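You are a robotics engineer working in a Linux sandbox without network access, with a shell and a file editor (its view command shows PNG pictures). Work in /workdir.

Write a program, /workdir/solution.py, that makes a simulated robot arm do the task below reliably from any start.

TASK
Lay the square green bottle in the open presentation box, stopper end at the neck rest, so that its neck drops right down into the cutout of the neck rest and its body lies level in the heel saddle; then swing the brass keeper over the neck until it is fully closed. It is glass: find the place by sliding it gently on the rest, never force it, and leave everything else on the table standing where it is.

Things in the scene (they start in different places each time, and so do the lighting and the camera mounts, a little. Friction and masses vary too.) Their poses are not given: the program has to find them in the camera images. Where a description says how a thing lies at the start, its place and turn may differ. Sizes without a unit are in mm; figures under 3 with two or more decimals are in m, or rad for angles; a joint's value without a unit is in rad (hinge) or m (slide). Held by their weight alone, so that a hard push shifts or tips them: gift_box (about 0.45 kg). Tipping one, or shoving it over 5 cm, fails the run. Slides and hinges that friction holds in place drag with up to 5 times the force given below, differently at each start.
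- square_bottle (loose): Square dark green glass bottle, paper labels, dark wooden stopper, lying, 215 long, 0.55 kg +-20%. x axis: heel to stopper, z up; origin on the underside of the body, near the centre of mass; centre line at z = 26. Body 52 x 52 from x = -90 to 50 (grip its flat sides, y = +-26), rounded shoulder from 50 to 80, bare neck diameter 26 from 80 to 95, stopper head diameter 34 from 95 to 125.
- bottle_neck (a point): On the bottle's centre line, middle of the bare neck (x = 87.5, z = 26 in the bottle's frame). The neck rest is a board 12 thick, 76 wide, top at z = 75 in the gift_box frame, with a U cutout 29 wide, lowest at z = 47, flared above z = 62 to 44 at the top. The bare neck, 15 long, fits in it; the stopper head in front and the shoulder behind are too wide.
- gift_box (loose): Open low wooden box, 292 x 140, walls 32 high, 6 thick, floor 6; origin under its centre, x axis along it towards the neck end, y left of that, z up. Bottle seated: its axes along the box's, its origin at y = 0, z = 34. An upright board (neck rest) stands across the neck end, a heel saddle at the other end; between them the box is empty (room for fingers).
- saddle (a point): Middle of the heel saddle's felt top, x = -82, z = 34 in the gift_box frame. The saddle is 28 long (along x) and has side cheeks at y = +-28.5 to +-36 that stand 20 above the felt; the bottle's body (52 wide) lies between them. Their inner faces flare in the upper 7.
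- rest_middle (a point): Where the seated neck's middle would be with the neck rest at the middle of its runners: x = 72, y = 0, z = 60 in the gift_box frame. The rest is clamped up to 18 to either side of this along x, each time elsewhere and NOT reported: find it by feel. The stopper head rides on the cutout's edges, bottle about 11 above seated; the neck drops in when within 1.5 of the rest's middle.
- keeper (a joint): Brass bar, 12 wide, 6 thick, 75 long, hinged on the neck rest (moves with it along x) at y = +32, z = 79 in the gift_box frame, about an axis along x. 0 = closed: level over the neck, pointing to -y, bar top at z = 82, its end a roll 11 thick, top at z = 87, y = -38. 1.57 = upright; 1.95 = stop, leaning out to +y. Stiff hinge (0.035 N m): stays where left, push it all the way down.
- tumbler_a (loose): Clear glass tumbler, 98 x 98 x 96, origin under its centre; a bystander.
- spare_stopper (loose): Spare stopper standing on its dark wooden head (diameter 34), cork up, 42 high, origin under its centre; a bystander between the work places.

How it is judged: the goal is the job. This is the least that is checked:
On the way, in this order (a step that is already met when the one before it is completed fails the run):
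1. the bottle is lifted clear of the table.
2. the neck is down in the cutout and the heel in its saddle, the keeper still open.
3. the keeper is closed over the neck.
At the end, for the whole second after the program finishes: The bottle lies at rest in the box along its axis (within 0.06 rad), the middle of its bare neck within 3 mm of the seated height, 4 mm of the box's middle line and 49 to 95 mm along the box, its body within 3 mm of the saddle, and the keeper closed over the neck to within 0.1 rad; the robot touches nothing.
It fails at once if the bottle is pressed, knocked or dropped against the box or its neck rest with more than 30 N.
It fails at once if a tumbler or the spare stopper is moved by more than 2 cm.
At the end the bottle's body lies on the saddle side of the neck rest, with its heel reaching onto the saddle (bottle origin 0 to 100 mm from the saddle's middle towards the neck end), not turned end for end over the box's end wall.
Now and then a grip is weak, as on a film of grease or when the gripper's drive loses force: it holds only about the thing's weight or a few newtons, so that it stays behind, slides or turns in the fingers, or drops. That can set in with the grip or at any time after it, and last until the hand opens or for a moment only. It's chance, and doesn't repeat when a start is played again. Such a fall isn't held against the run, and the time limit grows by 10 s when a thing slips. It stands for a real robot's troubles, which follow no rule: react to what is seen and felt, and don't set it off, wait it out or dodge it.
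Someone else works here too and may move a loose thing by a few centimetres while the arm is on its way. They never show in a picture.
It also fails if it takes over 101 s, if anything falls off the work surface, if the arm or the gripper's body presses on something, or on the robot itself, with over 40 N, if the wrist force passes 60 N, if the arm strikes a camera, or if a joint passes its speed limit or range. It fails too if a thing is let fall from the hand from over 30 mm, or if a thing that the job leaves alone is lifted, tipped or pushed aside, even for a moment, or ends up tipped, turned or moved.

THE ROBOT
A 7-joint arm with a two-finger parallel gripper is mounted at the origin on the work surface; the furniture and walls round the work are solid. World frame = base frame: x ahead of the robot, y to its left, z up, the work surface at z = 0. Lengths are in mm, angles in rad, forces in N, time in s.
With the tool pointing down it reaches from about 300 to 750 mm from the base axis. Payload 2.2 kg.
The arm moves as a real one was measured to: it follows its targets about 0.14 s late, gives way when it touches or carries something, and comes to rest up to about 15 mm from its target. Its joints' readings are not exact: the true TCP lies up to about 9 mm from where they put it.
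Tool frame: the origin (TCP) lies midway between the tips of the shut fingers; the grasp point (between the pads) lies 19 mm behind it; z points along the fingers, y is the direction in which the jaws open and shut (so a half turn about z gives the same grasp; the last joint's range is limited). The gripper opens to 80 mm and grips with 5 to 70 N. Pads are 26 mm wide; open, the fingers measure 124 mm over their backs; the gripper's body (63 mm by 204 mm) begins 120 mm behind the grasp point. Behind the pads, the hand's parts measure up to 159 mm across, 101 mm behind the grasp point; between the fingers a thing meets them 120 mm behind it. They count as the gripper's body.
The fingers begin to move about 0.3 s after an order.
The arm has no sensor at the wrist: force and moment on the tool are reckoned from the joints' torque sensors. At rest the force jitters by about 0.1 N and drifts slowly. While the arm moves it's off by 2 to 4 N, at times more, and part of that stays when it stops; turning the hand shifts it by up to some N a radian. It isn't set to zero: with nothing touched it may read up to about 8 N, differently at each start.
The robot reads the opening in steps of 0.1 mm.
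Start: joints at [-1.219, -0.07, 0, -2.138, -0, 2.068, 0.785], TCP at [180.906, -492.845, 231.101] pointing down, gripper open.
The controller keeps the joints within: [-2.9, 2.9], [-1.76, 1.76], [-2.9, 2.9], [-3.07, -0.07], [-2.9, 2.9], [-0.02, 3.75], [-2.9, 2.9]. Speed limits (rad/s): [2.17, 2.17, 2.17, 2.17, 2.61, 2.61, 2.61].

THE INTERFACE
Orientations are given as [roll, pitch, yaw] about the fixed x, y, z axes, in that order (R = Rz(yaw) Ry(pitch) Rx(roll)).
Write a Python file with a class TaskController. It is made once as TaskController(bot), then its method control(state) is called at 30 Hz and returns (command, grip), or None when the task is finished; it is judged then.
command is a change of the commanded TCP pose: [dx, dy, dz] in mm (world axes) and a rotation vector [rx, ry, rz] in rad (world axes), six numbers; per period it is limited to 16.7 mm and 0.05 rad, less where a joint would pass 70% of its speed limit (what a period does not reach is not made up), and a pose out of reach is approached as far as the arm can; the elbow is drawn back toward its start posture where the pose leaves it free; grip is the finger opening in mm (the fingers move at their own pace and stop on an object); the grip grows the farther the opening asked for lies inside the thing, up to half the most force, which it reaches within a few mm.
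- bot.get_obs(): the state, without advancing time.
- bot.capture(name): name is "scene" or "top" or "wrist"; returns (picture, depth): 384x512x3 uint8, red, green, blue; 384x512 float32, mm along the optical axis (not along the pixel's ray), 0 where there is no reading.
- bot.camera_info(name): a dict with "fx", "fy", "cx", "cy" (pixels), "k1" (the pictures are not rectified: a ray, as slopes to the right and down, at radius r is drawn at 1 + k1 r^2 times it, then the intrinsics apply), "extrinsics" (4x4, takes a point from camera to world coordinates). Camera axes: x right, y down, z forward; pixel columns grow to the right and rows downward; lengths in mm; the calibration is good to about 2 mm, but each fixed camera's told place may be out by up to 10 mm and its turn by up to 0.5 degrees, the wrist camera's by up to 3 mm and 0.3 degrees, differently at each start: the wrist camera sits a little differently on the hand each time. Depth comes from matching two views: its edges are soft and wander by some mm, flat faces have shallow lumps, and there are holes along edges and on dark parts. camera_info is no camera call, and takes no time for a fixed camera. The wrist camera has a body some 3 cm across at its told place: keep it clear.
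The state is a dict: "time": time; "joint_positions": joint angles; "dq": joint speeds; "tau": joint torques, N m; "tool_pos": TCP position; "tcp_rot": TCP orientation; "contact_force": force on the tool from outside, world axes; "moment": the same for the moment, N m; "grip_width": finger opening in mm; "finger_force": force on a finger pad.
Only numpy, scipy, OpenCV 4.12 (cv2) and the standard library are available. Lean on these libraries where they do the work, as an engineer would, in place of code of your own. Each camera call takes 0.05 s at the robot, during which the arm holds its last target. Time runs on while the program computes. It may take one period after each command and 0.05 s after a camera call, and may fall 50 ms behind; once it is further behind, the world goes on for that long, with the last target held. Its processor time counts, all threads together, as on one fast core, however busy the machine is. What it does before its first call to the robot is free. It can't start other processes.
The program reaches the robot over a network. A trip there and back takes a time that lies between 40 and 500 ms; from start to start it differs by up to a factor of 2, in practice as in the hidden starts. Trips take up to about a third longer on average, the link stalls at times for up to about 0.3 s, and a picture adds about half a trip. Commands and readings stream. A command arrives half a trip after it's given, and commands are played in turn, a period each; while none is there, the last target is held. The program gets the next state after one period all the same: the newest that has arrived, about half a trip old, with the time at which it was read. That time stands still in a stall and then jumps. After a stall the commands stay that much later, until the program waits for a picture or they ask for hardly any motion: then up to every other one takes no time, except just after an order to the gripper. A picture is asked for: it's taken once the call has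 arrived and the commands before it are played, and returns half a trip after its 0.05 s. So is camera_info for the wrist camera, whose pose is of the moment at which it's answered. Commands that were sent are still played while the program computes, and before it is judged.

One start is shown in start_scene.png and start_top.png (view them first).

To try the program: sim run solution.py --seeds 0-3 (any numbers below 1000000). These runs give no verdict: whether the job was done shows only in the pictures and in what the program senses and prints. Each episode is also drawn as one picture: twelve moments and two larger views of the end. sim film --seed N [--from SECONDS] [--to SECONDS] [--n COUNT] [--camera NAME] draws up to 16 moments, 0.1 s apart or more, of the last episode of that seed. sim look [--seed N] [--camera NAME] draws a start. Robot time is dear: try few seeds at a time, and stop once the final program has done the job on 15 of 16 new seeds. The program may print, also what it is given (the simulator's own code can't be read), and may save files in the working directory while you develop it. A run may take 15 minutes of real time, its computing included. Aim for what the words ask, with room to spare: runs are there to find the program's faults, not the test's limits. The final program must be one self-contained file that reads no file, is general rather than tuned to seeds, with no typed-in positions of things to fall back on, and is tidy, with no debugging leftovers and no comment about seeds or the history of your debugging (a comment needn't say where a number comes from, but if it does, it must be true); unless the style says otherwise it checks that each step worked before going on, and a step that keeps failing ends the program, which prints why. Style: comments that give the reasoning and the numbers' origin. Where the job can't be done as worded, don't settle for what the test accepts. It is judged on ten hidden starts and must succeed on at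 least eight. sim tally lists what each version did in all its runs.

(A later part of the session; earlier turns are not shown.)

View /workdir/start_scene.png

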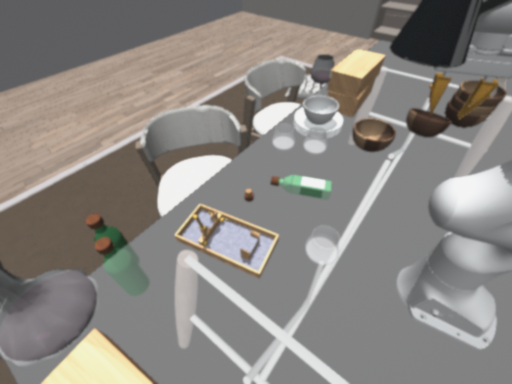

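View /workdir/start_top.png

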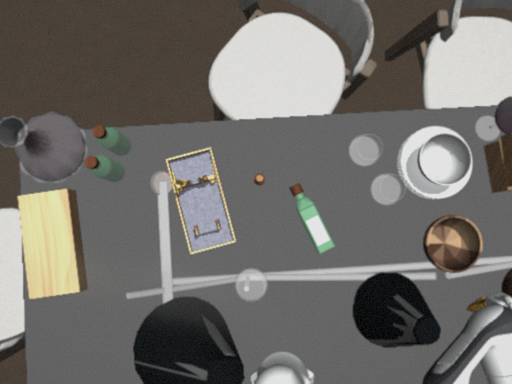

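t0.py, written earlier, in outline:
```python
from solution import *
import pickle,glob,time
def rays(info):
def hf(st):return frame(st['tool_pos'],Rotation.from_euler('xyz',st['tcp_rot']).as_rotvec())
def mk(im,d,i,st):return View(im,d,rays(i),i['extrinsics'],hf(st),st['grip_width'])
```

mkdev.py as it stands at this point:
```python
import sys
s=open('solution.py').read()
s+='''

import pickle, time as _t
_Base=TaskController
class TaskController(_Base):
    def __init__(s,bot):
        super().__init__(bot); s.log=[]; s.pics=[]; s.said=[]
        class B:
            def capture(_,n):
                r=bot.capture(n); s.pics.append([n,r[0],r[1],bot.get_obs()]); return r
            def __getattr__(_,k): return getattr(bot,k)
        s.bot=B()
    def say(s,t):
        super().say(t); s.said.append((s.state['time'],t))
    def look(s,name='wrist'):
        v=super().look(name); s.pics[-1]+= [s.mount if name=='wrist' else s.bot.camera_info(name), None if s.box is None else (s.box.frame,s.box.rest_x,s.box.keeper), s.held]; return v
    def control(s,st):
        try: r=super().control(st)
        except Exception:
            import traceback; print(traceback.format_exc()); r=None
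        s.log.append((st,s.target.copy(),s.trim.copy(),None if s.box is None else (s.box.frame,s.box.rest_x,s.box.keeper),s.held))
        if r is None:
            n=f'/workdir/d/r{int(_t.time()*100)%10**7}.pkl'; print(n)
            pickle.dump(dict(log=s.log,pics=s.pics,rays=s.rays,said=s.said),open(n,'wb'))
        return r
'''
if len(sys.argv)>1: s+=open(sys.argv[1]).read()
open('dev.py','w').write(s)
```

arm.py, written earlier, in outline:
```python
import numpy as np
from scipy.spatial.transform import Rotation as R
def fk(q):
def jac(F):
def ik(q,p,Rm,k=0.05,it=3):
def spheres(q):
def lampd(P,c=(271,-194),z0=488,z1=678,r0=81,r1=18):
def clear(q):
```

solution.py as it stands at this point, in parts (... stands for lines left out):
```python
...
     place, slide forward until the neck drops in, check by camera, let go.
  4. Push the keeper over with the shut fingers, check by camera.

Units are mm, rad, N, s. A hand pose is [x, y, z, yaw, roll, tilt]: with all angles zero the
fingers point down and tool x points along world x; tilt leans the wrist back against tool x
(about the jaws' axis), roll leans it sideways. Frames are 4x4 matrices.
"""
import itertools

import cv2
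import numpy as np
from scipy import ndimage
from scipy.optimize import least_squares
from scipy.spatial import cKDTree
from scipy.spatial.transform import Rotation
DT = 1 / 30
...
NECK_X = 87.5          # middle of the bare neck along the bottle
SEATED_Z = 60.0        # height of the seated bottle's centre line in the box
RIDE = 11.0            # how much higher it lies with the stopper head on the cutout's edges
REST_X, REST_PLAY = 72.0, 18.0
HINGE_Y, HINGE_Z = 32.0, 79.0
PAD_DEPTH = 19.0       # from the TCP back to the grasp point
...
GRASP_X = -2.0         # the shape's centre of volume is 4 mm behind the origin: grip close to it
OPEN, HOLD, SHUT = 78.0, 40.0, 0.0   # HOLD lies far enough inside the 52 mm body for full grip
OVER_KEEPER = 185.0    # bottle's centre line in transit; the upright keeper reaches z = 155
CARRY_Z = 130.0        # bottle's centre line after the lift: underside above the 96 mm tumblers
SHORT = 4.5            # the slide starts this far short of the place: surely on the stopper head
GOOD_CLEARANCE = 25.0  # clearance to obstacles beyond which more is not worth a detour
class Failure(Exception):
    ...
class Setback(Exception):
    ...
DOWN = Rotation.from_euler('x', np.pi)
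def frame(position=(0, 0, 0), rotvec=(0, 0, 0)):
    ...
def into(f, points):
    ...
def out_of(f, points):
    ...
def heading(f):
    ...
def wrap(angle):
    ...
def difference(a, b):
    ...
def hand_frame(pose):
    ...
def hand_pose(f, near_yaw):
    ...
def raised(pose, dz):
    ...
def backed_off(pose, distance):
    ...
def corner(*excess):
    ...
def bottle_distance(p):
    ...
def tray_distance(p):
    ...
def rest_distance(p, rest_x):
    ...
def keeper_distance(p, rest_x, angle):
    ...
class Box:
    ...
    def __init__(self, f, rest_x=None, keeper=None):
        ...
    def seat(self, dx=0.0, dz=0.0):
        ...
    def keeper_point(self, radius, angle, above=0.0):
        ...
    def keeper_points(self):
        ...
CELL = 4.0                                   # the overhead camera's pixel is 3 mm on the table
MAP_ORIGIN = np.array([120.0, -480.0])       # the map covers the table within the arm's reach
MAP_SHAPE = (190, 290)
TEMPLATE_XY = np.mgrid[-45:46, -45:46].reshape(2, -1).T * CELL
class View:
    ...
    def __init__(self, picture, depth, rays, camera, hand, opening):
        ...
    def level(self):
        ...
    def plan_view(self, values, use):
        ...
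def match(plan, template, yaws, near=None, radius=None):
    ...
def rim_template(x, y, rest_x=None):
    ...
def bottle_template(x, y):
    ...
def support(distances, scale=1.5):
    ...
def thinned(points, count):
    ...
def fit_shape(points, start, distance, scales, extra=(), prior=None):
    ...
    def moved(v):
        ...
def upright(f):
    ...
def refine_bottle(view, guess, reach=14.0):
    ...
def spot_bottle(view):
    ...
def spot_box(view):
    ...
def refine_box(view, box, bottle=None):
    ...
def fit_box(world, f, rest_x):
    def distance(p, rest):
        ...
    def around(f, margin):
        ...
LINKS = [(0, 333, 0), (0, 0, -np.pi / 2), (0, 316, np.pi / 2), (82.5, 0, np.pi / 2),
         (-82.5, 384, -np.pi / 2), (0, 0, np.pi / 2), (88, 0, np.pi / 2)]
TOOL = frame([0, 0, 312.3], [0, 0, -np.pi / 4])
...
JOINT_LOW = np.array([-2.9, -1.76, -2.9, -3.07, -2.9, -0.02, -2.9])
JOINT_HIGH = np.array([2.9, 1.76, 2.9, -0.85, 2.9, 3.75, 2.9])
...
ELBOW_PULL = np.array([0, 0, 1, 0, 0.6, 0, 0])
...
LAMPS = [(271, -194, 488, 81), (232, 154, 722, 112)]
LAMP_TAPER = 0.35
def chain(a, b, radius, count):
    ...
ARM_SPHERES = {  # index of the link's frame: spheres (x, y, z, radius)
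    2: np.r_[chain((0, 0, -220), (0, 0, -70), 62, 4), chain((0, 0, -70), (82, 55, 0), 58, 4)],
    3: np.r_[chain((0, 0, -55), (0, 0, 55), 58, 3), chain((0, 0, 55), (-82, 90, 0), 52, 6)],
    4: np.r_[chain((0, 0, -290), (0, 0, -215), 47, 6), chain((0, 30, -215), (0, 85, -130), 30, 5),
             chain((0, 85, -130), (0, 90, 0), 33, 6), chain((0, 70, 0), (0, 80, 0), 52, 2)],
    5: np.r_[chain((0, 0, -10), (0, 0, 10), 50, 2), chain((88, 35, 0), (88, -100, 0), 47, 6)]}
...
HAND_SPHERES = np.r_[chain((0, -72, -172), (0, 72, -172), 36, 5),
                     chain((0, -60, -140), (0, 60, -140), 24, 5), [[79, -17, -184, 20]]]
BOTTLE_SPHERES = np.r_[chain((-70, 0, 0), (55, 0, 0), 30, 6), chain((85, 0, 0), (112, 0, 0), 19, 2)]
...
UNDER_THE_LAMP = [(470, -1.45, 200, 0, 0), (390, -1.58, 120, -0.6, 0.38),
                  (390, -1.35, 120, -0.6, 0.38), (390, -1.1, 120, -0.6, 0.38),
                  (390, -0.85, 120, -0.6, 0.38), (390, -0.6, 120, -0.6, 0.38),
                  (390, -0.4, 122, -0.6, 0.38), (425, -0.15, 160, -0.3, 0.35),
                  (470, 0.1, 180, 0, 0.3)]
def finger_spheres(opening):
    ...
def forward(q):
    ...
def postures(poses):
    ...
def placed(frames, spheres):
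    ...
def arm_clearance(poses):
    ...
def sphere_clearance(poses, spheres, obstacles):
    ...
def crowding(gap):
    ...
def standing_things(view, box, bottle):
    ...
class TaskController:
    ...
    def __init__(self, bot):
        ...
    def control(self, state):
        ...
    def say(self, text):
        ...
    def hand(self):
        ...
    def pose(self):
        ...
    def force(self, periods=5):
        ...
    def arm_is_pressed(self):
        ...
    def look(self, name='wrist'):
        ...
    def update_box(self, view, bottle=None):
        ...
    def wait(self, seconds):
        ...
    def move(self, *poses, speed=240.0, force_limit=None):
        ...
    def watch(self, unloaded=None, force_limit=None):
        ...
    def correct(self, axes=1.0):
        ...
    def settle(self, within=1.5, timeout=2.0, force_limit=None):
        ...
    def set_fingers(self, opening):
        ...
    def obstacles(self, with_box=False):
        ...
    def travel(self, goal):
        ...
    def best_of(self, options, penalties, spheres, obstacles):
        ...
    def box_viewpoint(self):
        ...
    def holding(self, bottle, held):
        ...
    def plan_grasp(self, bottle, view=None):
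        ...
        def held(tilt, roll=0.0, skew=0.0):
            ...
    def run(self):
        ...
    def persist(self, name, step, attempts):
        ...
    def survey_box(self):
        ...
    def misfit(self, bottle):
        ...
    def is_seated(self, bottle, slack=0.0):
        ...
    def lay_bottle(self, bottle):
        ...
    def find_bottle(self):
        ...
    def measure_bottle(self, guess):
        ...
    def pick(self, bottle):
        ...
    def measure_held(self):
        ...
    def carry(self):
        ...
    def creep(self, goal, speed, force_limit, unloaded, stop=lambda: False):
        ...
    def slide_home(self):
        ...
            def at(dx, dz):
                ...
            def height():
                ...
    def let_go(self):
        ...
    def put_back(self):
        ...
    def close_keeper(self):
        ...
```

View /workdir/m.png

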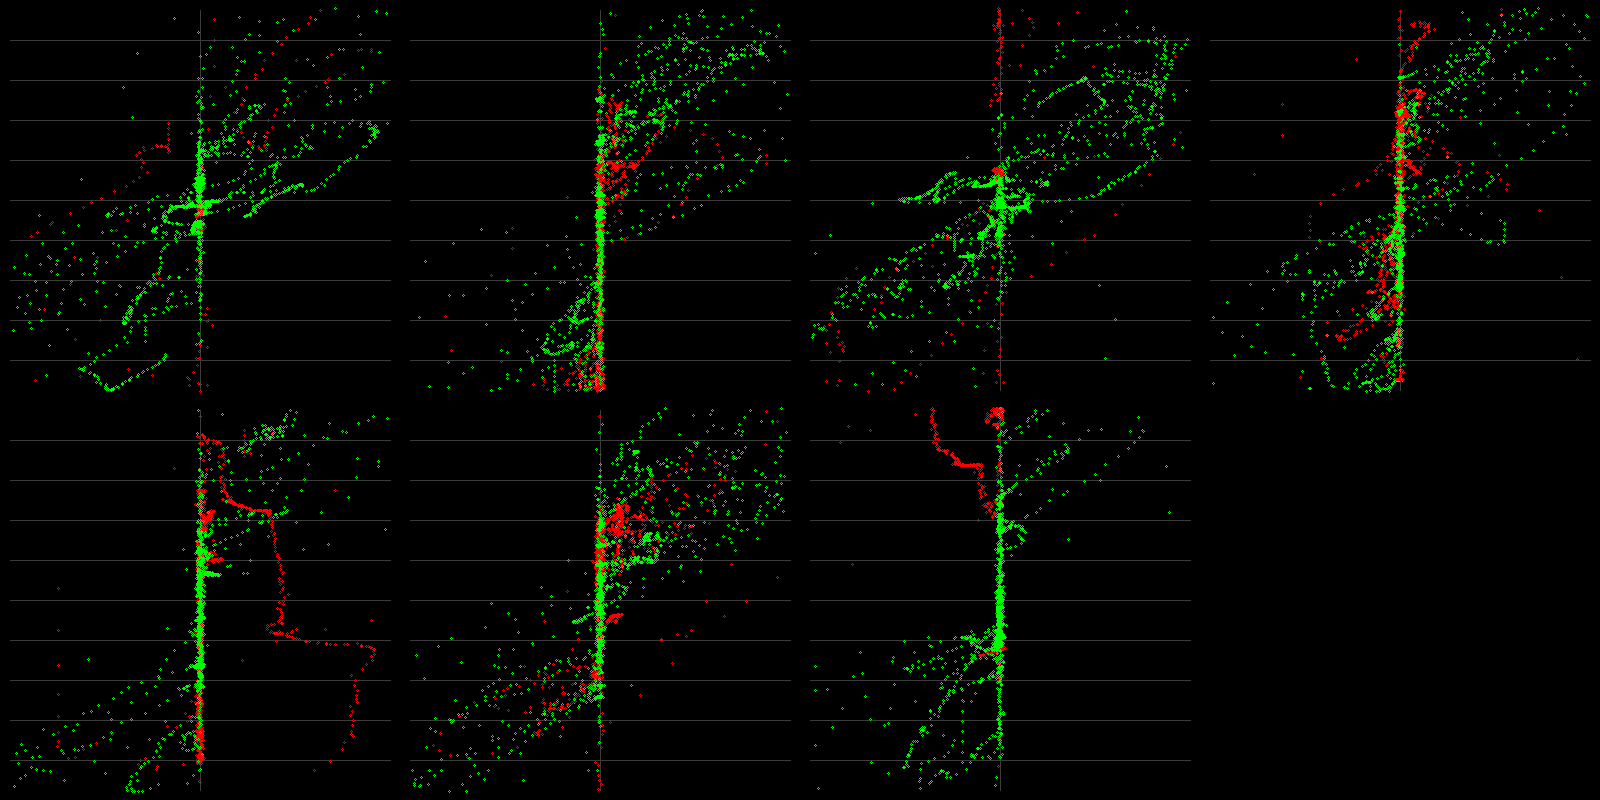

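```bash
cd /workdir; cat > tr2.py <<'E'
from t0 import *
import sys
np.set_printoptions(suppress=True,linewidth=220,precision=2,floatmode='fixed')
D=pickle.load(open(sys.argv[1],'rb'));a,b,n=float(sys.argv[2]),float(sys.argv[3]),int(sys.argv[4])
for st,tg,tr,bx,held in D['log'][::n]:
    if a<=st['time']<=b: print('%.1f'%st['time'],tg[:3].astype(int),tg[3:],'e',((hand_pose(hf(st),tg[3])-tg)*[1,1,1,1e3,1e3,1e3]).astype(int),'tr',(tr*[1,1,1,1e3,1e3,1e3]).astype(int),'q',st['joint_positions'],'vmax',abs(st['dq']).argmax(),'%.2f'%abs(st['dq']).max(), int(arm_clearance(tg[None])[0]))
E
python3 tr2.py d/r2356938.pkl 5 31 10
cat > x1.py <<'E'

class TaskController(TaskController):
    amp=0;n=0;per=2
    def control(s,st):
        r=super().control(st)
        if r is None: return r
        s.n+=1
        q=np.array(st['joint_positions'])[None]
        if s.amp and not hasattr(s,'dv'):
            d=np.array([.004,.008,.004,.012,.015,.015,.02])*np.array([1,1,1,1,1,-1,1])
            a,b=forward(q)[-1][0],forward(q+d)[-1][0]
            s.dv=np.r_[b[:3,3]-a[:3,3],Rotation.from_matrix(b[:3,:3]@a[:3,:3].T).as_rotvec()];print(s.dv)
        want=s.dv*s.amp*(1 if (s.n//s.per)%2 else -1) if s.amp else np.zeros(6)
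        cur=getattr(s,'cur',np.zeros(6));step=want-cur
        step/=max(1,np.linalg.norm(step[:3])/14,np.linalg.norm(step[3:])/.04)
        s.cur=cur+step
        return r[0]+step,r[1]
    def carry(s):
        yield from s.move(raised(s.target,30)); yield from s.wait(1)
        for amp,per in ((0,2),(.7,3),(1,3),(1.3,3),(1,2)):
            s.amp,s.per=amp,per;s.say(f'amp {amp} {per}')
            for d in ([0,0,0,0,0,0],[3,0,0,0,0,0],[0,0,-3,0,0,0],[-3,3,0,0,0,0],[0,-3,3,0,0,0]):
                s.target=s.target+d;yield from s.wait(.8)
                P=[];F=[]
                for _ in range(12):P.append(s.pose()-s.target);F.append(s.force(1));yield
                print(d,(np.mean(P,0)*[1,1,1,1e3,1e3,1e3]).round(1),(np.ptp(P,axis=0)*[1,1,1,1e3,1e3,1e3]).round(1),np.mean(F,0).round(1),np.std(F,0).round(1))
        raise Failure('end')
E
python3 mkdev.py x1.py; sed -i 's/^import itertools/import itertools, numpy; numpy.set_printoptions(suppress=True,linewidth=200)/' dev.py; sim run dev.py --seeds 6
```

```text
5.2 [450   6 172] [ 0.01 -0.11  0.32] e [ -29  -64  -17 -154 -177   21] tr [0 0 0 0 0 0] q [-0.27 -0.49  0.28 -2.87 -0.43  2.67  1.24] vmax 6 0.84 78
5.5 [467  46 179] [ 0.10 -0.00  0.30] e [ -20  -39   -3  -95 -107   35] tr [0 0 0 0 0 0] q [-0.03 -0.47  0.09 -2.81 -0.18  2.67  0.97] vmax 6 0.73 68
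5.8 [476  34 179] [0.07 0.00 0.30] e [-13   7   1  12 -16  13] tr [0 0 0 0 0 0] q [ 0.10 -0.41 -0.01 -2.74 -0.04  2.65  0.83] vmax 1 0.14 63
6.2 [517 -25 175] [-0.06  0.00  0.30] e [-45  57   3 122  -5   6] tr [0 0 0 0 0 0] q [ 0.10 -0.37 -0.03 -2.71 -0.04  2.65  0.83] vmax 3 0.18 50
6.5 [561 -90 171] [-0.21  0.00  0.30] e [-52  63   7 144   3   3] tr [0 0 0 0 0 0] q [ 0.03 -0.26 -0.08 -2.60 -0.04  2.65  0.83] vmax 1 0.48 48
6.8 [ 577 -114  170] [-0.26  0.00  0.30] e [-24  24   2  66   1   0] tr [0 0 0 0 0 0] q [-0.04 -0.09 -0.12 -2.44 -0.04  2.65  0.85] vmax 1 0.43 44
7.2 [ 577 -114  170] [-0.26  0.00  0.30] e [-4  2 -3 18 -1 -1] tr [0 0 0 0 0 0] q [-0.07 -0.02 -0.12 -2.37 -0.04  2.65  0.87] vmax 1 0.04 44
8.0 [ 576 -102  168] [-0.14 -0.00  0.29] e [  -2   -9   -1 -108   -1   10] tr [0 0 0 0 0 0] q [-0.07 -0.02 -0.12 -2.36 -0.04  2.65  0.88] vmax 2 0.02 44
8.3 [572 -66 164] [ 0.23 -0.00  0.25] e [   0  -29    0 -324   -4   29] tr [0 0 0 0 0 0] q [-0.07 -0.02 -0.10 -2.36  0.03  2.63  0.68] vmax 6 1.26 42
8.7 [568 -28 159] [ 0.62 -0.00  0.22] e [  -2  -33    1 -342   -6   25] tr [0 0 0 0 0 0] q [-0.07 -0.01 -0.07 -2.34  0.16  2.55  0.25] vmax 6 1.20 39
9.0 [564   8 155] [ 1.00 -0.00  0.19] e [  -4  -35    3 -336   -9   19] tr [0 0 0 0 0 0] q [-0.07  0.01 -0.03 -2.30  0.21  2.45 -0.13] vmax 6 1.00 36
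9.3 [560  45 150] [ 1.38 -0.00  0.15] e [  -2  -37    3 -367   -6   23] tr [0 0 0 0 0 0] q [-0.05  0.05  0.01 -2.24  0.21  2.37 -0.42] vmax 6 0.91 34
9.7 [556  83 146] [ 1.76 -0.00  0.12] e [  -1  -31    3 -362   -3   39] tr [0 0 0 0 0 0] q [-0.03  0.09  0.06 -2.18  0.20  2.29 -0.71] vmax 6 0.67 30
10.0 [552 120 141] [ 2.14 -0.00  0.08] e [   0  -36    3 -401   -6   41] tr [0 0 0 0 0 0] q [ 0.01  0.13  0.09 -2.13  0.14  2.25 -0.95] vmax 6 0.76 31
10.3 [548 157 137] [ 2.53 -0.00  0.05] e [   0  -34    2 -392  -10   37] tr [0 0 0 0 0 0] q [ 0.05  0.16  0.14 -2.10  0.08  2.23 -1.21] vmax 6 0.77 34
10.7 [544 195 132] [ 2.91 -0.00  0.01] e [  -1  -34    2 -382   -7   38] tr [0 0 0 0 0 0] q [ 0.10  0.18  0.17 -2.08  0.02  2.23 -1.48] vmax 6 0.81 37
11.0 [540 232 128] [ 3.29 -0.00 -0.02] e [  -2  -38    4 -411   -5   43] tr [0 0 0 0 0 0] q [ 0.14  0.19  0.20 -2.07 -0.03  2.25 -1.73] vmax 6 0.85 40
11.3 [537 257 125] [ 3.55 -0.00 -0.05] e [  -2  -24    2 -271   -9   29] tr [0 0 0 0 0 0] q [ 0.18  0.21  0.23 -2.07 -0.06  2.30 -2.04] vmax 6 0.89 42
11.7 [537 258 124] [ 3.56 -0.00 -0.05] e [ -5  -2   0 -43 -11   9] tr [0 0 0 0 0 0] q [ 0.21  0.22  0.24 -2.07 -0.06  2.33 -2.24] vmax 6 0.20 42
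12.0 [537 258 124] [ 3.56 -0.00 -0.05] e [ -4  -1   0 -19  -7   7] tr [ 2  0  0  7  4 -4] q [ 0.22  0.22  0.23 -2.07 -0.06  2.33 -2.27] vmax 2 0.08 42
12.3 [537 258 124] [ 3.56 -0.00 -0.05] e [-3 -1  0 -9 -1  2] tr [ 4  1  1 15  8 -8] q [ 0.25  0.22  0.20 -2.07 -0.06  2.34 -2.28] vmax 0 0.08 42
12.7 [537 258 124] [ 3.56 -0.00 -0.05] e [-1  0  0  0  3 -1] tr [ 5  2  2 19  7 -8] q [ 0.28  0.22  0.18 -2.07 -0.06  2.34 -2.28] vmax 0 0.07 42
13.0 [537 258 124] [ 3.56 -0.00 -0.05] e [ 0 -1  0  4  7 -4] tr [ 5  3  1 16  2 -5] q [ 0.29  0.22  0.16 -2.07 -0.06  2.34 -2.29] vmax 2 0.05 42
13.3 [537 258 124] [ 3.56 -0.00 -0.05] e [ 2 -1  0  4 10 -5] tr [ 4  4  0 12 -4 -1] q [ 0.31  0.22  0.14 -2.06 -0.06  2.34 -2.29] vmax 2 0.05 42
13.7 [537 258 124] [ 3.56 -0.00 -0.05] e [ 2 -1  0  2  8 -3] tr [  3   5   1   8 -11   2] q [ 0.32  0.23  0.13 -2.06 -0.05  2.34 -2.29] vmax 4 0.04 42
14.4 [539 259 120] [ 3.56  0.00 -0.01] e [  0   0   4   0   0 -43] tr [  2   6   1   8 -13   3] q [ 0.34  0.23  0.11 -2.06 -0.04  2.34 -2.30] vmax 4 0.01 47
14.7 [547 262  97] [3.55 0.01 0.19] e [ -12   -5   23    7   -2 -170] tr [  2   6   1   8 -13   3] q [ 0.35  0.27  0.10 -2.00 -0.04  2.24 -2.30] vmax 5 0.65 79
15.0 [555 265  74] [3.54 0.01 0.39] e [ -15   -6   27   12   -6 -177] tr [  2   6   1   8 -13   3] q [ 0.37  0.47  0.09 -1.72 -0.04  1.97 -2.30] vmax 3 1.05 124
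15.4 [557 265  68] [3.54 0.01 0.44] e [ -6  -4   6   9  -4 -41] tr [  2   6   1   8 -13   3] q [ 0.39  0.74  0.07 -1.34 -0.04  1.68 -2.30] vmax 3 0.95 129
15.7 [557 265  68] [3.54 0.01 0.44] e [ 2  0 -5  6 -3 -1] tr [  2   5   2   6 -12   4] q [ 0.40  0.85  0.06 -1.19 -0.03  1.60 -2.30] vmax 3 0.10 129
16.0 [557 265  68] [3.54 0.01 0.44] e [ 3  2 -1  4 -3 -3] tr [ 0  4  4  1 -9  6] q [ 0.41  0.85  0.06 -1.17 -0.03  1.59 -2.30] vmax 2 0.02 129
16.4 [557 265  68] [3.54 0.01 0.44] e [ 2  1 -1  2 -1  0] tr [-1  3  5 -1 -7  8] q [ 0.41  0.85  0.05 -1.17 -0.03  1.58 -2.30] vmax 2 0.02 129
16.7 [557 265  68] [3.54 0.01 0.44] e [ 2  1 -1  0  0  0] tr [-2  2  6 -2 -7  8] q [ 0.41  0.85  0.04 -1.17 -0.02  1.58 -2.30] vmax 2 0.01 129
17.0 [557 265  68] [3.54 0.01 0.44] e [ 2  0 -1  0  0  0] tr [-4  1  7 -2 -6  8] q [ 0.41  0.85  0.04 -1.17 -0.02  1.58 -2.30] vmax 2 0.01 129
17.4 [557 265  68] [3.54 0.01 0.44] e [ 2  1 -1  0  0  0] tr [-6  0  8 -2 -7  7] q [ 0.42  0.85  0.04 -1.17 -0.02  1.58 -2.30] vmax 2 0.01 129
18.1 [557 265  67] [3.54 0.01 0.44] e [ 2  0  1 -1  1 -1] tr [-7  0  9 -1 -7  8] q [ 0.42  0.84  0.03 -1.18 -0.02  1.58 -2.30] vmax 3 0.01 129
18.4 [550 261  54] [3.54 0.01 0.44] e [ 7  4 14 -2  0  1] tr [-7  0  9 -1 -7  8] q [ 0.42  0.84  0.03 -1.18 -0.02  1.58 -2.30] vmax 3 0.05 127
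18.8 [541 257  33] [3.54 0.01 0.44] e [10  4 23 -3  2  8] tr [-7  0  9 -1 -7  8] q [ 0.42  0.83  0.03 -1.23 -0.02  1.61 -2.30] vmax 3 0.20 127
19.1 [533 254  15] [3.54 0.01 0.44] e [ 9  4 19 -3  2 10] tr [-7  0  9 -1 -7  8] q [ 0.42  0.82  0.03 -1.30 -0.01  1.68 -2.30] vmax 3 0.22 126
19.4 [532 253  12] [3.54 0.01 0.44] e [ 1  0  3 -2  3 12] tr [-7  0  9 -1 -7  8] q [ 0.42  0.82  0.03 -1.36 -0.01  1.73 -2.30] vmax 3 0.12 126
19.8 [532 253  12] [3.54 0.01 0.44] e [ 0  0  1 -3  3 13] tr [-7  0  9  0 -7  7] q [ 0.42  0.81  0.03 -1.38 -0.01  1.74 -2.30] vmax 1 0.02 126
20.1 [532 253  12] [3.54 0.01 0.44] e [ 0  0  2 -3  3 11] tr [-7  0  9  0 -7  7] q [ 0.42  0.81  0.03 -1.38 -0.01  1.74 -2.30] vmax 2 0.00 126
20.4 [532 253  12] [3.54 0.01 0.44] e [ 0 -1  2 -5  3 11] tr [-7  0  9  0 -7  7] q [ 0.42  0.81  0.03 -1.38 -0.01  1.74 -2.30] vmax 6 0.00 126
20.8 [532 253  17] [3.54 0.01 0.44] e [ 0 -1 -2 -5  6 11] tr [-7  0  9  0 -7  7] q [ 0.42  0.81  0.03 -1.38 -0.01  1.74 -2.30] vmax 1 0.00 125
21.1 [532 253  34] [3.54 0.00 0.44] e [  0   0 -18  -6  13  11] tr [-7  0  9  0 -7  7] q [ 0.42  0.81  0.03 -1.38 -0.01  1.74 -2.30] vmax 1 0.02 123
21.4 [532 253  37] [3.54 0.00 0.44] e [  2   1 -10  -6   9   0] tr [-7  0  9  0 -7  7] q [ 0.42  0.79  0.02 -1.38 -0.00  1.74 -2.30] vmax 1 0.06 123
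22.1 [532 253  42] [3.54 0.00 0.44] e [  1   0 -12  -5   8   0] tr [-7  0  9  0 -8  7] q [ 0.42  0.78  0.02 -1.39 -0.00  1.73 -2.30] vmax 6 0.00 122
22.4 [532 253 101] [3.54 0.00 0.44] e [  1   0 -67  -5   8   0] tr [-7  0  9  0 -8  7] q [ 0.42  0.78  0.02 -1.39 -0.00  1.73 -2.31] vmax 1 0.03 113
22.7 [532 253 120] [3.54 0.00 0.44] e [ -1  -1 -60  -4   9   9] tr [-7  0  9  0 -8  7] q [ 0.42  0.74  0.02 -1.39 -0.00  1.68 -2.31] vmax 5 0.36 104
23.1 [531 243 163] [3.54 0.00 0.44] e [  0   9 -46  -5   8  -1] tr [-7  0  9  0 -8  7] q [ 0.42  0.66  0.02 -1.37 -0.00  1.59 -2.31] vmax 1 0.08 81
23.4 [521 175 174] [3.54 0.00 0.44] e [  7  73 -36  -5  10  10] tr [-7  0  9  0 -8  7] q [ 0.42  0.64  0.02 -1.34 -0.00  1.53 -2.31] vmax 5 0.24 55
23.8 [509  96 174] [3.54 0.00 0.44] e [ 19 108  -1  -7   3   6] tr [-7  0  9  0 -8  7] q [ 0.39  0.55 -0.02 -1.40 -0.00  1.51 -2.38] vmax 3 0.51 40
24.1 [502  31 174] [3.45 0.00 0.44] e [17 93 -4 70 -8 18] tr [-7  0  9  0 -8  7] q [ 0.31  0.45 -0.06 -1.57 -0.02  1.57 -2.48] vmax 3 0.52 36
24.4 [507  12 174] [3.09 0.00 0.44] e [ -2  37  -3 395 -11  18] tr [-7  0  9  0 -8  7] q [ 0.24  0.36 -0.11 -1.71 -0.05  1.61 -2.56] vmax 3 0.22 52
24.7 [514  -1 174] [2.71 0.00 0.45] e [-12  18  -2 568   0  10] tr [-7  0  9  0 -8  7] q [ 0.18  0.34 -0.14 -1.73  0.00  1.62 -2.46] vmax 6 0.64 48
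25.1 [520 -16 174] [2.33 0.00 0.45] e [-16  17  -1 587   2   4] tr [-7  0  9  0 -8  7] q [ 0.11  0.34 -0.18 -1.73  0.13  1.62 -2.23] vmax 6 0.72 42
25.4 [527 -31 174] [1.94 0.00 0.45] e [-10  15  -4 581   8   0] tr [-7  0  9  0 -8  7] q [ 0.04  0.34 -0.21 -1.75  0.25  1.66 -1.99] vmax 6 0.73 27
25.7 [533 -45 174] [1.56 0.00 0.46] e [ -8  13  -8 584  12  -8] tr [-7  0  9  0 -8  7] q [-0.02  0.29 -0.22 -1.84  0.36  1.76 -1.74] vmax 6 0.74 13
26.1 [540 -60 174] [1.18 0.00 0.46] e [ -8  13  -7 593   9 -17] tr [-7  0  9  0 -8  7] q [-0.07  0.20 -0.23 -1.98  0.45  1.91 -1.49] vmax 6 0.77 18
26.4 [546 -75 174] [0.79 0.00 0.46] e [ -9  13  -8 582   4 -25] tr [-7  0  9  0 -8  7] q [-0.10  0.10 -0.22 -2.14  0.54  2.11 -1.22] vmax 6 0.83 13
26.8 [553 -89 174] [0.41 0.00 0.47] e [-10  14  -9 570  -1 -29] tr [-7  0  9  0 -8  7] q [-0.11 -0.00 -0.19 -2.31  0.60  2.34 -0.92] vmax 6 0.97 17
26.9 [ 559 -104  174] [0.03 0.00 0.47] e [-14  23  -9 761  -5 -33] tr [-7  0  9  0 -8  7] q [-0.12 -0.04 -0.17 -2.38  0.61  2.46 -0.75] vmax 6 1.09 28
27.4 [ 564 -114  174] [-0.24  0.00  0.47] e [-10  19  -8 458  -3 -24] tr [-7  0  9  0 -8  7] q [-0.16 -0.11 -0.03 -2.53  0.51  2.79 -0.07] vmax 6 1.81 42
27.7 [ 564 -115  174] [-0.26  0.00  0.47] e [ -8  11  -8 163  -2 -29] tr [-7  0  9  0 -8  7] q [-0.31 -0.11  0.14 -2.57  0.20  2.89  0.53] vmax 6 1.52 42
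28.1 [ 564 -115  174] [-0.26  0.00  0.47] e [ -8   6  -8  60   3 -30] tr [ -4  -2  12 -23  -9  18] q [-0.38 -0.11  0.20 -2.57  0.08  2.90  0.73] vmax 6 0.07 42
28.4 [ 564 -115  174] [-0.26  0.00  0.47] e [ -7   6  -7  47   2 -26] tr [  0  -6  16 -50 -12  34] q [-0.38 -0.11  0.20 -2.57  0.05  2.90  0.77] vmax 6 0.23 42
28.7 [ 564 -115  174] [-0.26  0.00  0.47] e [ -4   3  -4  18  -2 -12] tr [  2  -9  18 -69 -12  46] q [-0.39 -0.11  0.20 -2.57 -0.01  2.92  0.85] vmax 6 0.18 42
29.1 [ 564 -115  174] [-0.26  0.00  0.47] e [-2  0 -2 -2 -5  0] tr [  4 -10  18 -74  -9  51] q [-0.39 -0.11  0.20 -2.57 -0.06  2.93  0.91] vmax 6 0.20 42
29.4 [ 564 -115  174] [-0.26  0.00  0.47] e [  0  -1   0 -16  -6   8] tr [  5  -9  18 -66  -3  46] q [-0.40 -0.11  0.20 -2.57 -0.09  2.94  0.95] vmax 6 0.04 42
30.3 [ 566 -113  174] [-0.25 -0.05  0.47] e [ -3  -8   0 -26  42  16] tr [  5  -9  18 -65  -3  46] q [-0.39 -0.11  0.18 -2.57 -0.10  2.94  0.95] vmax 4 0.04 41
30.6 [ 566 -113  156] [-0.25 -0.05  0.47] e [ -2  -3  17 -11  11  17] tr [  5  -9  18 -65  -3  46] q [-0.39 -0.11  0.19 -2.56 -0.20  2.93  1.03] vmax 6 0.29 47
31.0 [ 566 -113  119] [-0.25 -0.05  0.47] e [ -3  -2  52 -10  -3  16] tr [  5  -9  18 -65  -3  46] q [-0.40 -0.11  0.19 -2.56 -0.26  2.93  1.08] vmax 4 0.34 25
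seed 6: ran (51.85 s, 0.86 s of it while the program computed)
  peaks (forces smoothed over 0.04 s; joint_speed as a share of its limit): {'wrist_N': 7.73, 'joint_speed': 0.46}
  printed:
    [ 16.5 s] gripped at 50.4 mm with 35 N
    [ 20.1 s] amp 0 2
    [0, 0, 0, 0, 0, 0] [ 2.4  1.7  3.2 -2.3  2.3 -0.1] [0.  0.  0.  0.  0.2 0.1] [-5.3  0.9 -4.4] [0.1 0.1 0.1]
    [3, 0, 0, 0, 0, 0] [-0.3  0.8  3.2 -4.   1.9  0.2] [0.  0.  0.  0.  0.1 0.1] [-5.9  1.6 -4.7] [0.1 0.  0.1]
    [0, 0, -3, 0, 0, 0] [-0.3  0.7  6.1 -4.   1.7  0.3] [0. 0. 0. 0. 0. 0.] [-6.2  1.5 -4.8] [0.  0.  0.1]
    [-3, 3, 0, 0, 0, 0] [ 1.4  1.2  6.1 -1.2  1.   0.3] [0. 0. 0. 0. 0. 0.] [-4.7 -0.1 -5.6] [0.1 0.1 0.1]
    [0, -3, 3, 0, 0, 0] [ 2.3  1.9  3.1 -5.7  0.2  0.8] [0. 0. 0. 0. 0. 0.] [-4.7  2.2 -5.2] [0.1 0.1 0. ]
    [ 26.2 s] amp 0.7 3
    [-2.530335    6.78466984 -0.13227773  0.00476329  0.01500571 -0.02212897]
    [0, 0, 0, 0, 0, 0] [  0.4   1.5   2.8 -14.4  -4.4  -4.2] [0.4 0.3 0.  0.8 0.7 0.6] [-5.7  0.7 -4.2] [0.5 0.5 0.3]
    [3, 0, 0, 0, 0, 0] [ -2.3   0.5   2.8 -16.1  -5.2  -4. ] [0.1 0.2 0.  0.4 0.1 0.1] [-5.7  1.8 -5.3] [0.3 0.4 0.5]
    [0, 0, -3, 0, 0, 0] [ -1.8   0.5   5.8 -15.9  -4.7  -2.5] [0.1 0.1 0.  0.3 0.1 0.2] [-5.7  0.4 -6.2] [0.5 0.3 0.3]
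    [-3, 3, 0, 0, 0, 0] [  0.1   0.3   5.9 -14.6  -5.   -2.5] [0.3 0.7 0.  0.2 0.2 0. ] [-5.9  0.3 -5.1] [0.3 0.3 0.3]
    [0, -3, 3, 0, 0, 0] [  0.1   2.    2.8 -15.5  -6.2  -3.7] [0.1 0.2 0.  0.2 0.2 0.3] [-8.3  2.1 -5.6] [0.3 0.3 0.5]
    [ 32.2 s] amp 1 3
    [0, 0, 0, 0, 0, 0] [  0.1   1.4   2.8 -15.   -6.5  -4. ] [0.5 0.3 0.1 1.6 0.8 1. ] [-6.1  1.9 -5.5] [0.5 0.6 0.9]
    [3, 0, 0, 0, 0, 0] [ -2.1   0.8   3.1 -15.   -6.1  -2.7] [0.4 0.3 0.1 1.6 0.7 0.9] [-4.6  2.2 -4.7] [0.8 0.6 0.4]
    [0, 0, -3, 0, 0, 0] [ -1.7   1.    6.  -14.7  -5.6  -1.7] [0.4 0.3 0.1 1.5 0.7 1. ] [-5.9  2.  -6.1] [0.4 1.  0.7]
    [-3, 3, 0, 0, 0, 0] [ -0.8   1.7   5.8 -17.3  -7.   -3.9] [0.6 0.6 0.  1.7 0.9 1.2] [-4.3  0.9 -5.9] [0.7 0.3 0.3]
    [0, -3, 3, 0, 0, 0] [  0.2   1.7   2.7 -14.6  -6.8  -3.7] [0.5 0.4 0.1 1.8 0.8 1.1] [-5.   1.2 -5.6] [0.6 0.4 0.7]
    [ 38.2 s] amp 1.3 3
    [0, 0, 0, 0, 0, 0] [  0.2   1.5   2.8 -14.6  -7.   -3.9] [1.  0.6 0.1 4.5 0.9 2.6] [-6.7  1.7 -5.1] [0.6 0.6 0.8]
    [3, 0, 0, 0, 0, 0] [ -1.8   1.    3.3 -14.7  -6.5  -2.4] [1.  0.6 0.2 4.5 0.9 2.4] [-6.7  2.4 -4.9] [0.8 0.6 0.6]
    [0, 0, -3, 0, 0, 0] [ -1.4   1.3   6.2 -14.7  -5.6  -1.3] [1.2 0.7 0.2 5.  1.1 3.1] [-6.1  1.3 -5.4] [0.9 1.1 0.6]
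    [-3, 3, 0, 0, 0, 0] [ -0.1   1.    5.5 -15.2  -5.6  -2.5] [1.  0.6 0.2 4.6 0.9 2.6] [-4.7  1.  -4.9] [1.  0.6 0.7]
    [0, -3, 3, 0, 0, 0] [ -1.4   2.8   2.2 -19.7  -7.7  -7.4] [1.2 0.6 0.2 4.7 1.6 2.9] [-5.6  2.1 -6.1] [1.  0.8 0.7]
    [ 44.2 s] amp 1 2
    [0, 0, 0, 0, 0, 0] [ -0.1   1.8   2.4 -15.5  -6.6  -4.5] [0.1 0.2 0.  0.6 0.2 0.3] [-4.6  2.  -4.2] [0.5 0.5 0.3]
    [3, 0, 0, 0, 0, 0] [ -2.5   1.2   2.5 -15.1  -6.2  -3.3] [0.2 0.2 0.  0.3 0.1 0.3] [-6.2  2.2 -5. ] [0.3 0.4 0.1]
    [0, 0, -3, 0, 0, 0] [ -1.9   1.2   5.5 -14.8  -5.5  -1.8] [0.1 0.1 0.  0.3 0.1 0.3] [-5.7  0.3 -5.6] [0.3 0.5 0.4]
    [-3, 3, 0, 0, 0, 0] [ -0.1   1.    5.5 -13.9  -5.4  -2.3] [0.1 0.1 0.  1.2 0.3 0.1] [-6.8  2.9 -5.5] [0.8 0.6 0.7]
    [0, -3, 3, 0, 0, 0] [ -0.1   2.3   2.4 -15.1  -6.7  -3.8] [0.1 0.4 0.  0.4 0.4 0.6] [-6.5  2.1 -6.4] [0.3 0.4 0.3]
    [ 50.2 s] giving up: end
    /workdir/d/r2368417.pkl
seed 6 drawn, picture: /workdir/pics/film_8_6.png
1 run
```

```bash
cd /workdir; cat > an14.py <<'E'
from t0 import *
import arm
np.set_printoptions(suppress=True,linewidth=200,precision=2)
D=pickle.load(open('d/r2368417.pkl','rb'))['log']
L=[d for d in D if d[0]['time']<26]
p2=pickle.load(open('d/p2.pkl','rb'))[0]
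S=[d[0] for d in L if d[4] is None]+[d[0] for d in p2]
def res(s):
    J=arm.jac(arm.fk(s['joint_positions']));return s['tau']+J.T@np.r_[s['contact_force'],s['moment']]
def greg(q):
    F=arm.fk(q);cols=[]
    for k in range(1,7):
        for ax in range(3):
            v=F[k][:3,ax];cols.append([np.cross(F[j][:3,2],v)[2] if j<=k else 0 for j in range(7)])
    return np.array(cols).T
A=[];b=[]
for s in S:
    G=greg(s['joint_positions']);r=res(s);dq=s['dq']
    for j in range(7):
        if abs(dq[j])>.02:
            e=np.eye(7)[j];A.append(np.r_[G[j],e*np.sign(dq[j]),e*dq[j]]);b.append(r[j])
A=np.array(A);b=np.array(b);x=np.linalg.lstsq(A,b,rcond=1e-6)[0];print('f',x[18:25],'visc',x[25:],np.std(A@x-b))
print('x1');prev=None
for d in D:
    s=d[0]
    if 18<s['time']<26.1 and int(s['time']*30)%6==0:
        q=s['joint_positions'];J=arm.jac(arm.fk(q));T=hand_frame(d[1]+d[2]);H=hf(s)
        e=np.r_[(T[:3,3]-H[:3,3])/1000,Rotation.from_matrix(T[:3,:3]@H[:3,:3].T).as_rotvec()]
        print('%.1f'%s['time'],res(s)-greg(q)@x[:18],(np.linalg.pinv(J)@e*1000).round(1),(e*1000).round(1),(s['dq']*100).round().astype(int))
E
python3 an14.py
```

```text
f [1.21 2.03 0.85 0.57 0.95 0.38 0.37] visc [-1.53 -0.55 -0.69 -0.51 -0.18  0.73  0.1 ] 0.5454926492482396
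x1
18.0 [ 1.01 -1.18 -0.17  0.89  0.76 -0.71  0.31] [  4.  -60.8   0.3   1.1   0.5 -52.5  20.4] [  1.6   3.6  27.9   1.8  -7.9 -12.7] [ 1 -5 -1  0  0 -6  0]
18.2 [ 0.95 -1.03 -0.19  0.94  0.87 -0.52  0.46] [  5.1 -55.2  -0.2   3.9  -0.3 -48.6  25.6] [  2.4   3.9  26.3   0.9  -9.  -16.9] [ 0 -5 -1  2  0 -8  0]
18.4 [ 1.   -0.93 -0.17  0.83  0.79 -0.49  0.47] [  5.8 -48.7  -0.7   3.7  -1.1 -42.7  29. ] [  1.9   3.7  23.4  -0.5  -8.3 -19.7] [ 1 -3 -1  2  0 -5  2]
18.6 [ 0.98 -0.81 -0.24  0.66  0.73 -0.75  0.49] [  5.6 -44.5  -0.9   2.8  -1.9 -38.3  28. ] [  1.5   3.1  21.2  -1.3  -7.9 -18.9] [ 1 -1 -1  2  0 -3  2]
19.0 [ 1.07 -0.89 -0.17  0.73  0.49 -0.63  0.49] [  4.9 -48.1  -0.6   0.4  -2.  -39.2  24. ] [  1.    2.8  22.2  -0.6  -8.3 -15.2] [0 0 0 0 0 0 0]
19.0 [ 1.02 -0.94 -0.22  0.85  0.49 -0.62  0.47] [  4.8 -59.3  -0.7   1.5  -2.5 -51.3  25. ] [  1.    2.8  27.5  -0.5  -8.4 -15.2] [0 0 0 0 0 0 0]
19.2 [ 0.97 -3.04 -0.23  2.05  0.53 -0.36  0.49] [   4.5 -104.3   -1.2    5.    -4.6  -98.3   28.8] [  1.2   2.9  48.9  -0.2  -9.8 -14.9] [  0  -3   0   3   0 -12   1]
19.4 [ 1.05 -0.81 -0.19  0.39  0.48 -0.35  0.53] [  4.8 -69.4  -0.4  -5.4  -4.3 -46.6  25.3] [  0.3   2.2  30.5  -0.1 -16.5 -14. ] [  0 -22  -1   6   0 -23   2]
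19.6 [ 0.97  0.36 -0.33 -0.31  0.3  -0.43  0.42] [  4.6 -37.1  -0.   -5.3  -4.4 -24.7  23.5] [ -1.8   1.3  15.4  -3.3  -7.  -13.6] [ 1 -5  0  0  0 -4  0]
19.8 [ 1.01  0.2  -0.25 -0.41  0.39 -0.49  0.49] [  4.4 -35.5  -0.   -5.2  -4.1 -22.2  23.1] [ -1.4   1.4  14.8  -2.9  -7.8 -13.8] [ 0  0 -1  0  0  0  0]
20.0 [ 1.04  0.19 -0.25 -0.44  0.5  -0.42  0.43] [  4.5 -35.5   0.1  -5.2  -4.  -21.9  23. ] [ -1.3   1.5  14.8  -2.7  -8.  -13.6] [1 0 0 0 0 0 0]
20.4 [ 0.96  0.22 -0.23 -0.39  0.56 -0.47  0.47] [  4.5 -35.5   0.1  -5.2  -3.7 -21.9  22.8] [ -1.4   1.6  14.8  -2.4  -8.  -13.7] [0 0 0 0 0 0 0]
20.4 [ 0.97  0.23 -0.2  -0.43  0.56 -0.47  0.46] [  4.4 -35.5   0.1  -5.2  -3.7 -22.   22.8] [ -1.3   1.6  14.8  -2.4  -8.  -13.7] [0 0 0 0 0 0 0]
20.6 [ 0.98  0.26 -0.22 -0.46  0.45 -0.52  0.45] [  4.4 -35.5   0.1  -5.2  -3.6 -22.   22.7] [ -1.4   1.6  14.8  -2.3  -7.9 -13.7] [1 0 0 0 0 0 0]
21.0 [ 0.95  0.32 -0.24 -0.51  0.5  -0.51  0.44] [  4.4 -35.5   0.2  -5.1  -3.3 -22.   22.5] [ -1.4   1.6  14.8  -2.   -7.9 -13.7] [0 0 0 0 0 0 0]
21.2 [ 0.97  0.26 -0.29 -0.43  0.47 -0.46  0.44] [  4.4 -35.5   0.2  -5.1  -3.2 -22.   22.4] [ -1.4   1.7  14.8  -2.   -7.8 -13.7] [0 0 0 0 0 0 0]
21.4 [ 1.01  0.24 -0.33 -0.44  0.46 -0.46  0.51] [  4.3 -35.6   0.2  -5.1  -3.1 -22.   22.4] [ -1.4   1.7  14.8  -1.9  -7.8 -13.7] [0 0 0 0 0 0 0]
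21.4 [ 1.    0.25 -0.26 -0.47  0.49 -0.43  0.47] [  3.3 -28.4  -0.7   5.1  -3.8 -25.3  21.2] [  1.6   1.7  14.8  -1.8  -7.8 -13.7] [ 0  0 -1  0  0  0  0]
21.6 [ 0.87  0.38 -0.38  0.19  0.46 -0.4   0.43] [  3.3 -28.5  -0.7   5.1  -3.7 -25.3  21.1] [  1.6   1.7  14.8  -1.8  -7.8 -13.7] [0 0 0 0 0 0 0]
21.8 [ 0.92  0.46 -0.23  0.2   0.37 -0.48  0.41] [  4.  -28.5   0.1   5.1  -3.6 -25.3  21. ] [  1.3   2.4  14.8  -1.5  -7.7 -12.3] [ 0  0 -1  0  0  0  0]
22.0 [ 0.97  0.36 -0.27  0.22  0.55 -0.43  0.4 ] [  4.2 -28.5   0.3   5.1  -3.5 -25.3  21. ] [  1.3   2.6  14.8  -1.5  -7.7 -12. ] [0 0 0 0 0 0 0]
22.2 [ 0.98  0.41 -0.19  0.19  0.57 -0.48  0.44] [  4.2 -28.5   0.2   5.1  -3.5 -25.3  21. ] [  1.3   2.6  14.8  -1.5  -7.7 -12.1] [0 0 0 0 0 0 0]
22.4 [ 1.    0.43 -0.26  0.18  0.57 -0.47  0.42] [  4.1 -28.5   0.2   5.1  -3.5 -25.3  20.9] [  1.3   2.6  14.8  -1.4  -7.7 -12.1] [0 0 0 0 0 0 0]
22.6 [ 1.03  0.55 -0.27  0.07  0.6  -0.55  0.42] [  4.1 -28.5   0.2   5.1  -3.4 -25.3  20.9] [  1.3   2.6  14.8  -1.4  -7.7 -12.1] [0 0 0 0 0 0 0]
22.8 [ 1.01  1.26 -0.2  -0.4   0.61 -0.41  0.43] [  4.2 -22.8   0.3   3.7  -3.  -18.2  20.2] [  1.3   2.6  11.8  -1.3  -7.6 -12.1] [0 0 0 0 0 0 0]
23.0 [ 0.93  1.27 -0.23 -0.35  0.65 -0.46  0.45] [  4.1 -22.8   0.3   3.7  -3.  -18.2  20.2] [  1.3   2.6  11.8  -1.3  -7.6 -12.1] [0 0 0 0 0 0 0]
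23.0 [ 0.93  1.23 -0.24 -0.41  0.65 -0.45  0.4 ] [  4.2 -22.8   0.3   3.7  -2.9 -18.2  20.2] [  1.3   2.6  11.9  -1.3  -7.6 -12.1] [0 0 0 0 0 0 0]
23.2 [ 0.98  1.21 -0.29 -0.33  0.62 -0.39  0.42] [  4.1 -22.8   0.3   3.7  -2.9 -18.2  20.2] [  1.3   2.6  11.9  -1.3  -7.6 -12.1] [0 0 0 0 0 0 0]
23.2 [ 0.99  1.27 -0.24 -0.4   0.59 -0.4   0.42] [  4.1 -22.8   0.3   3.7  -2.9 -18.2  20.2] [  1.3   2.6  11.8  -1.3  -7.6 -12.1] [0 0 0 0 0 0 0]
23.4 [ 0.98  1.26 -0.24 -0.4   0.62 -0.47  0.47] [  4.1 -22.8   0.3   3.7  -2.9 -18.2  20.2] [  1.3   2.6  11.9  -1.2  -7.6 -12.1] [0 0 0 0 0 0 0]
23.6 [ 0.96  1.32 -0.29 -0.41  0.54 -0.5   0.37] [  4.1 -22.8   0.3   3.7  -2.9 -18.3  20.1] [  1.3   2.6  11.8  -1.2  -7.6 -12.1] [0 0 0 0 0 0 0]
23.8 [ 1.    1.29 -0.28 -0.45  0.6  -0.46  0.38] [  4.1 -22.8   0.3   3.7  -2.8 -18.2  20.1] [  1.3   2.6  11.9  -1.2  -7.6 -12.1] [0 0 0 0 0 0 0]
24.0 [ 1.52  1.16  0.33 -0.7   0.55 -0.36  0.5 ] [  8.2 -27.5   3.4  -3.2  -1.9 -15.5  26.6] [ -1.7   5.5  11.8  -1.2  -7.6 -12.2] [1 0 0 0 0 0 0]
24.2 [ 0.83  1.33 -0.11 -0.94  0.7  -0.54  0.48] [  5.1 -27.5   1.1  -3.1  -1.4 -15.6  22.7] [ -0.7   3.1  11.9  -0.7  -7.7 -14.1] [2 0 0 0 0 0 2]
24.4 [ 0.78  1.03 -0.21 -0.7   0.37 -0.23  0.5 ] [  3.9 -27.4   0.3  -3.1  -1.2 -15.6  21.3] [ -0.4   2.1  11.9  -0.5  -7.8 -14.9] [0 0 0 0 0 0 0]
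24.6 [ 0.86  1.02 -0.21 -0.63  0.39 -0.23  0.5 ] [  3.9 -27.4   0.3  -3.1  -1.2 -15.6  21.3] [ -0.4   2.1  11.9  -0.5  -7.8 -14.9] [0 0 0 0 0 0 0]
24.6 [ 0.86  0.94 -0.21 -0.66  0.39 -0.16  0.49] [  3.9 -27.4   0.3  -3.1  -1.2 -15.7  21.3] [ -0.4   2.1  11.9  -0.5  -7.8 -14.9] [0 0 0 0 0 0 0]
24.8 [ 0.86  1.04 -0.28 -0.72  0.34 -0.26  0.48] [  3.9 -27.4   0.3  -3.1  -1.2 -15.6  21.3] [ -0.4   2.1  11.8  -0.5  -7.8 -14.9] [0 0 0 0 0 0 0]
25.0 [ 0.92  1.02 -0.2  -0.64  0.41 -0.28  0.52] [  3.9 -27.4   0.3  -3.1  -1.2 -15.6  21.3] [ -0.4   2.1  11.9  -0.5  -7.8 -14.9] [0 0 0 0 0 0 0]
25.2 [ 0.48  0.15 -0.57 -0.39  0.47 -0.44  0.41] [  0.8 -35.6  -2.   -5.1  -1.8 -22.1  16.7] [ -0.4  -0.8  14.9  -0.5  -7.7 -14.7] [ 0  0 -1  0  0  0  0]
25.4 [ 0.65  0.1  -0.13 -0.29  0.64 -0.3   0.31] [  2.6 -35.6  -0.2  -5.1  -1.5 -22.1  16.5] [ -1.1   1.   14.9   0.1  -7.6 -11.2] [ 0  0 -2  0  0  0  0]
25.6 [ 0.71  0.06 -0.12 -0.22  0.72 -0.27  0.36] [  3.  -35.6   0.3  -5.1  -1.5 -22.1  16.4] [ -1.3   1.4  14.9   0.3  -7.5 -10.4] [0 0 0 0 0 0 0]
25.8 [ 0.72  0.   -0.16 -0.21  0.69 -0.27  0.36] [  3.  -35.6   0.3  -5.1  -1.5 -22.1  16.4] [ -1.3   1.4  14.9   0.3  -7.5 -10.3] [0 0 0 0 0 0 0]
26.0 [ 0.72  0.05 -0.15 -0.25  0.64 -0.28  0.36] [  3.  -35.6   0.3  -5.1  -1.5 -22.1  16.4] [ -1.3   1.4  14.9   0.3  -7.5 -10.3] [0 0 0 0 0 0 0]
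26.0 [ 0.72  0.05 -0.15 -0.25  0.64 -0.28  0.36] [  3.  -35.6   0.3  -5.1  -1.5 -22.1  16.4] [ -1.3   1.4  14.9   0.3  -7.5 -10.3] [0 0 0 0 0 0 0]
26.0 [ 0.72  0.05 -0.15 -0.25  0.64 -0.28  0.36] [  3.  -35.6   0.3  -5.1  -1.5 -22.1  16.4] [ -1.3   1.4  14.9   0.3  -7.5 -10.3] [0 0 0 0 0 0 0]
```

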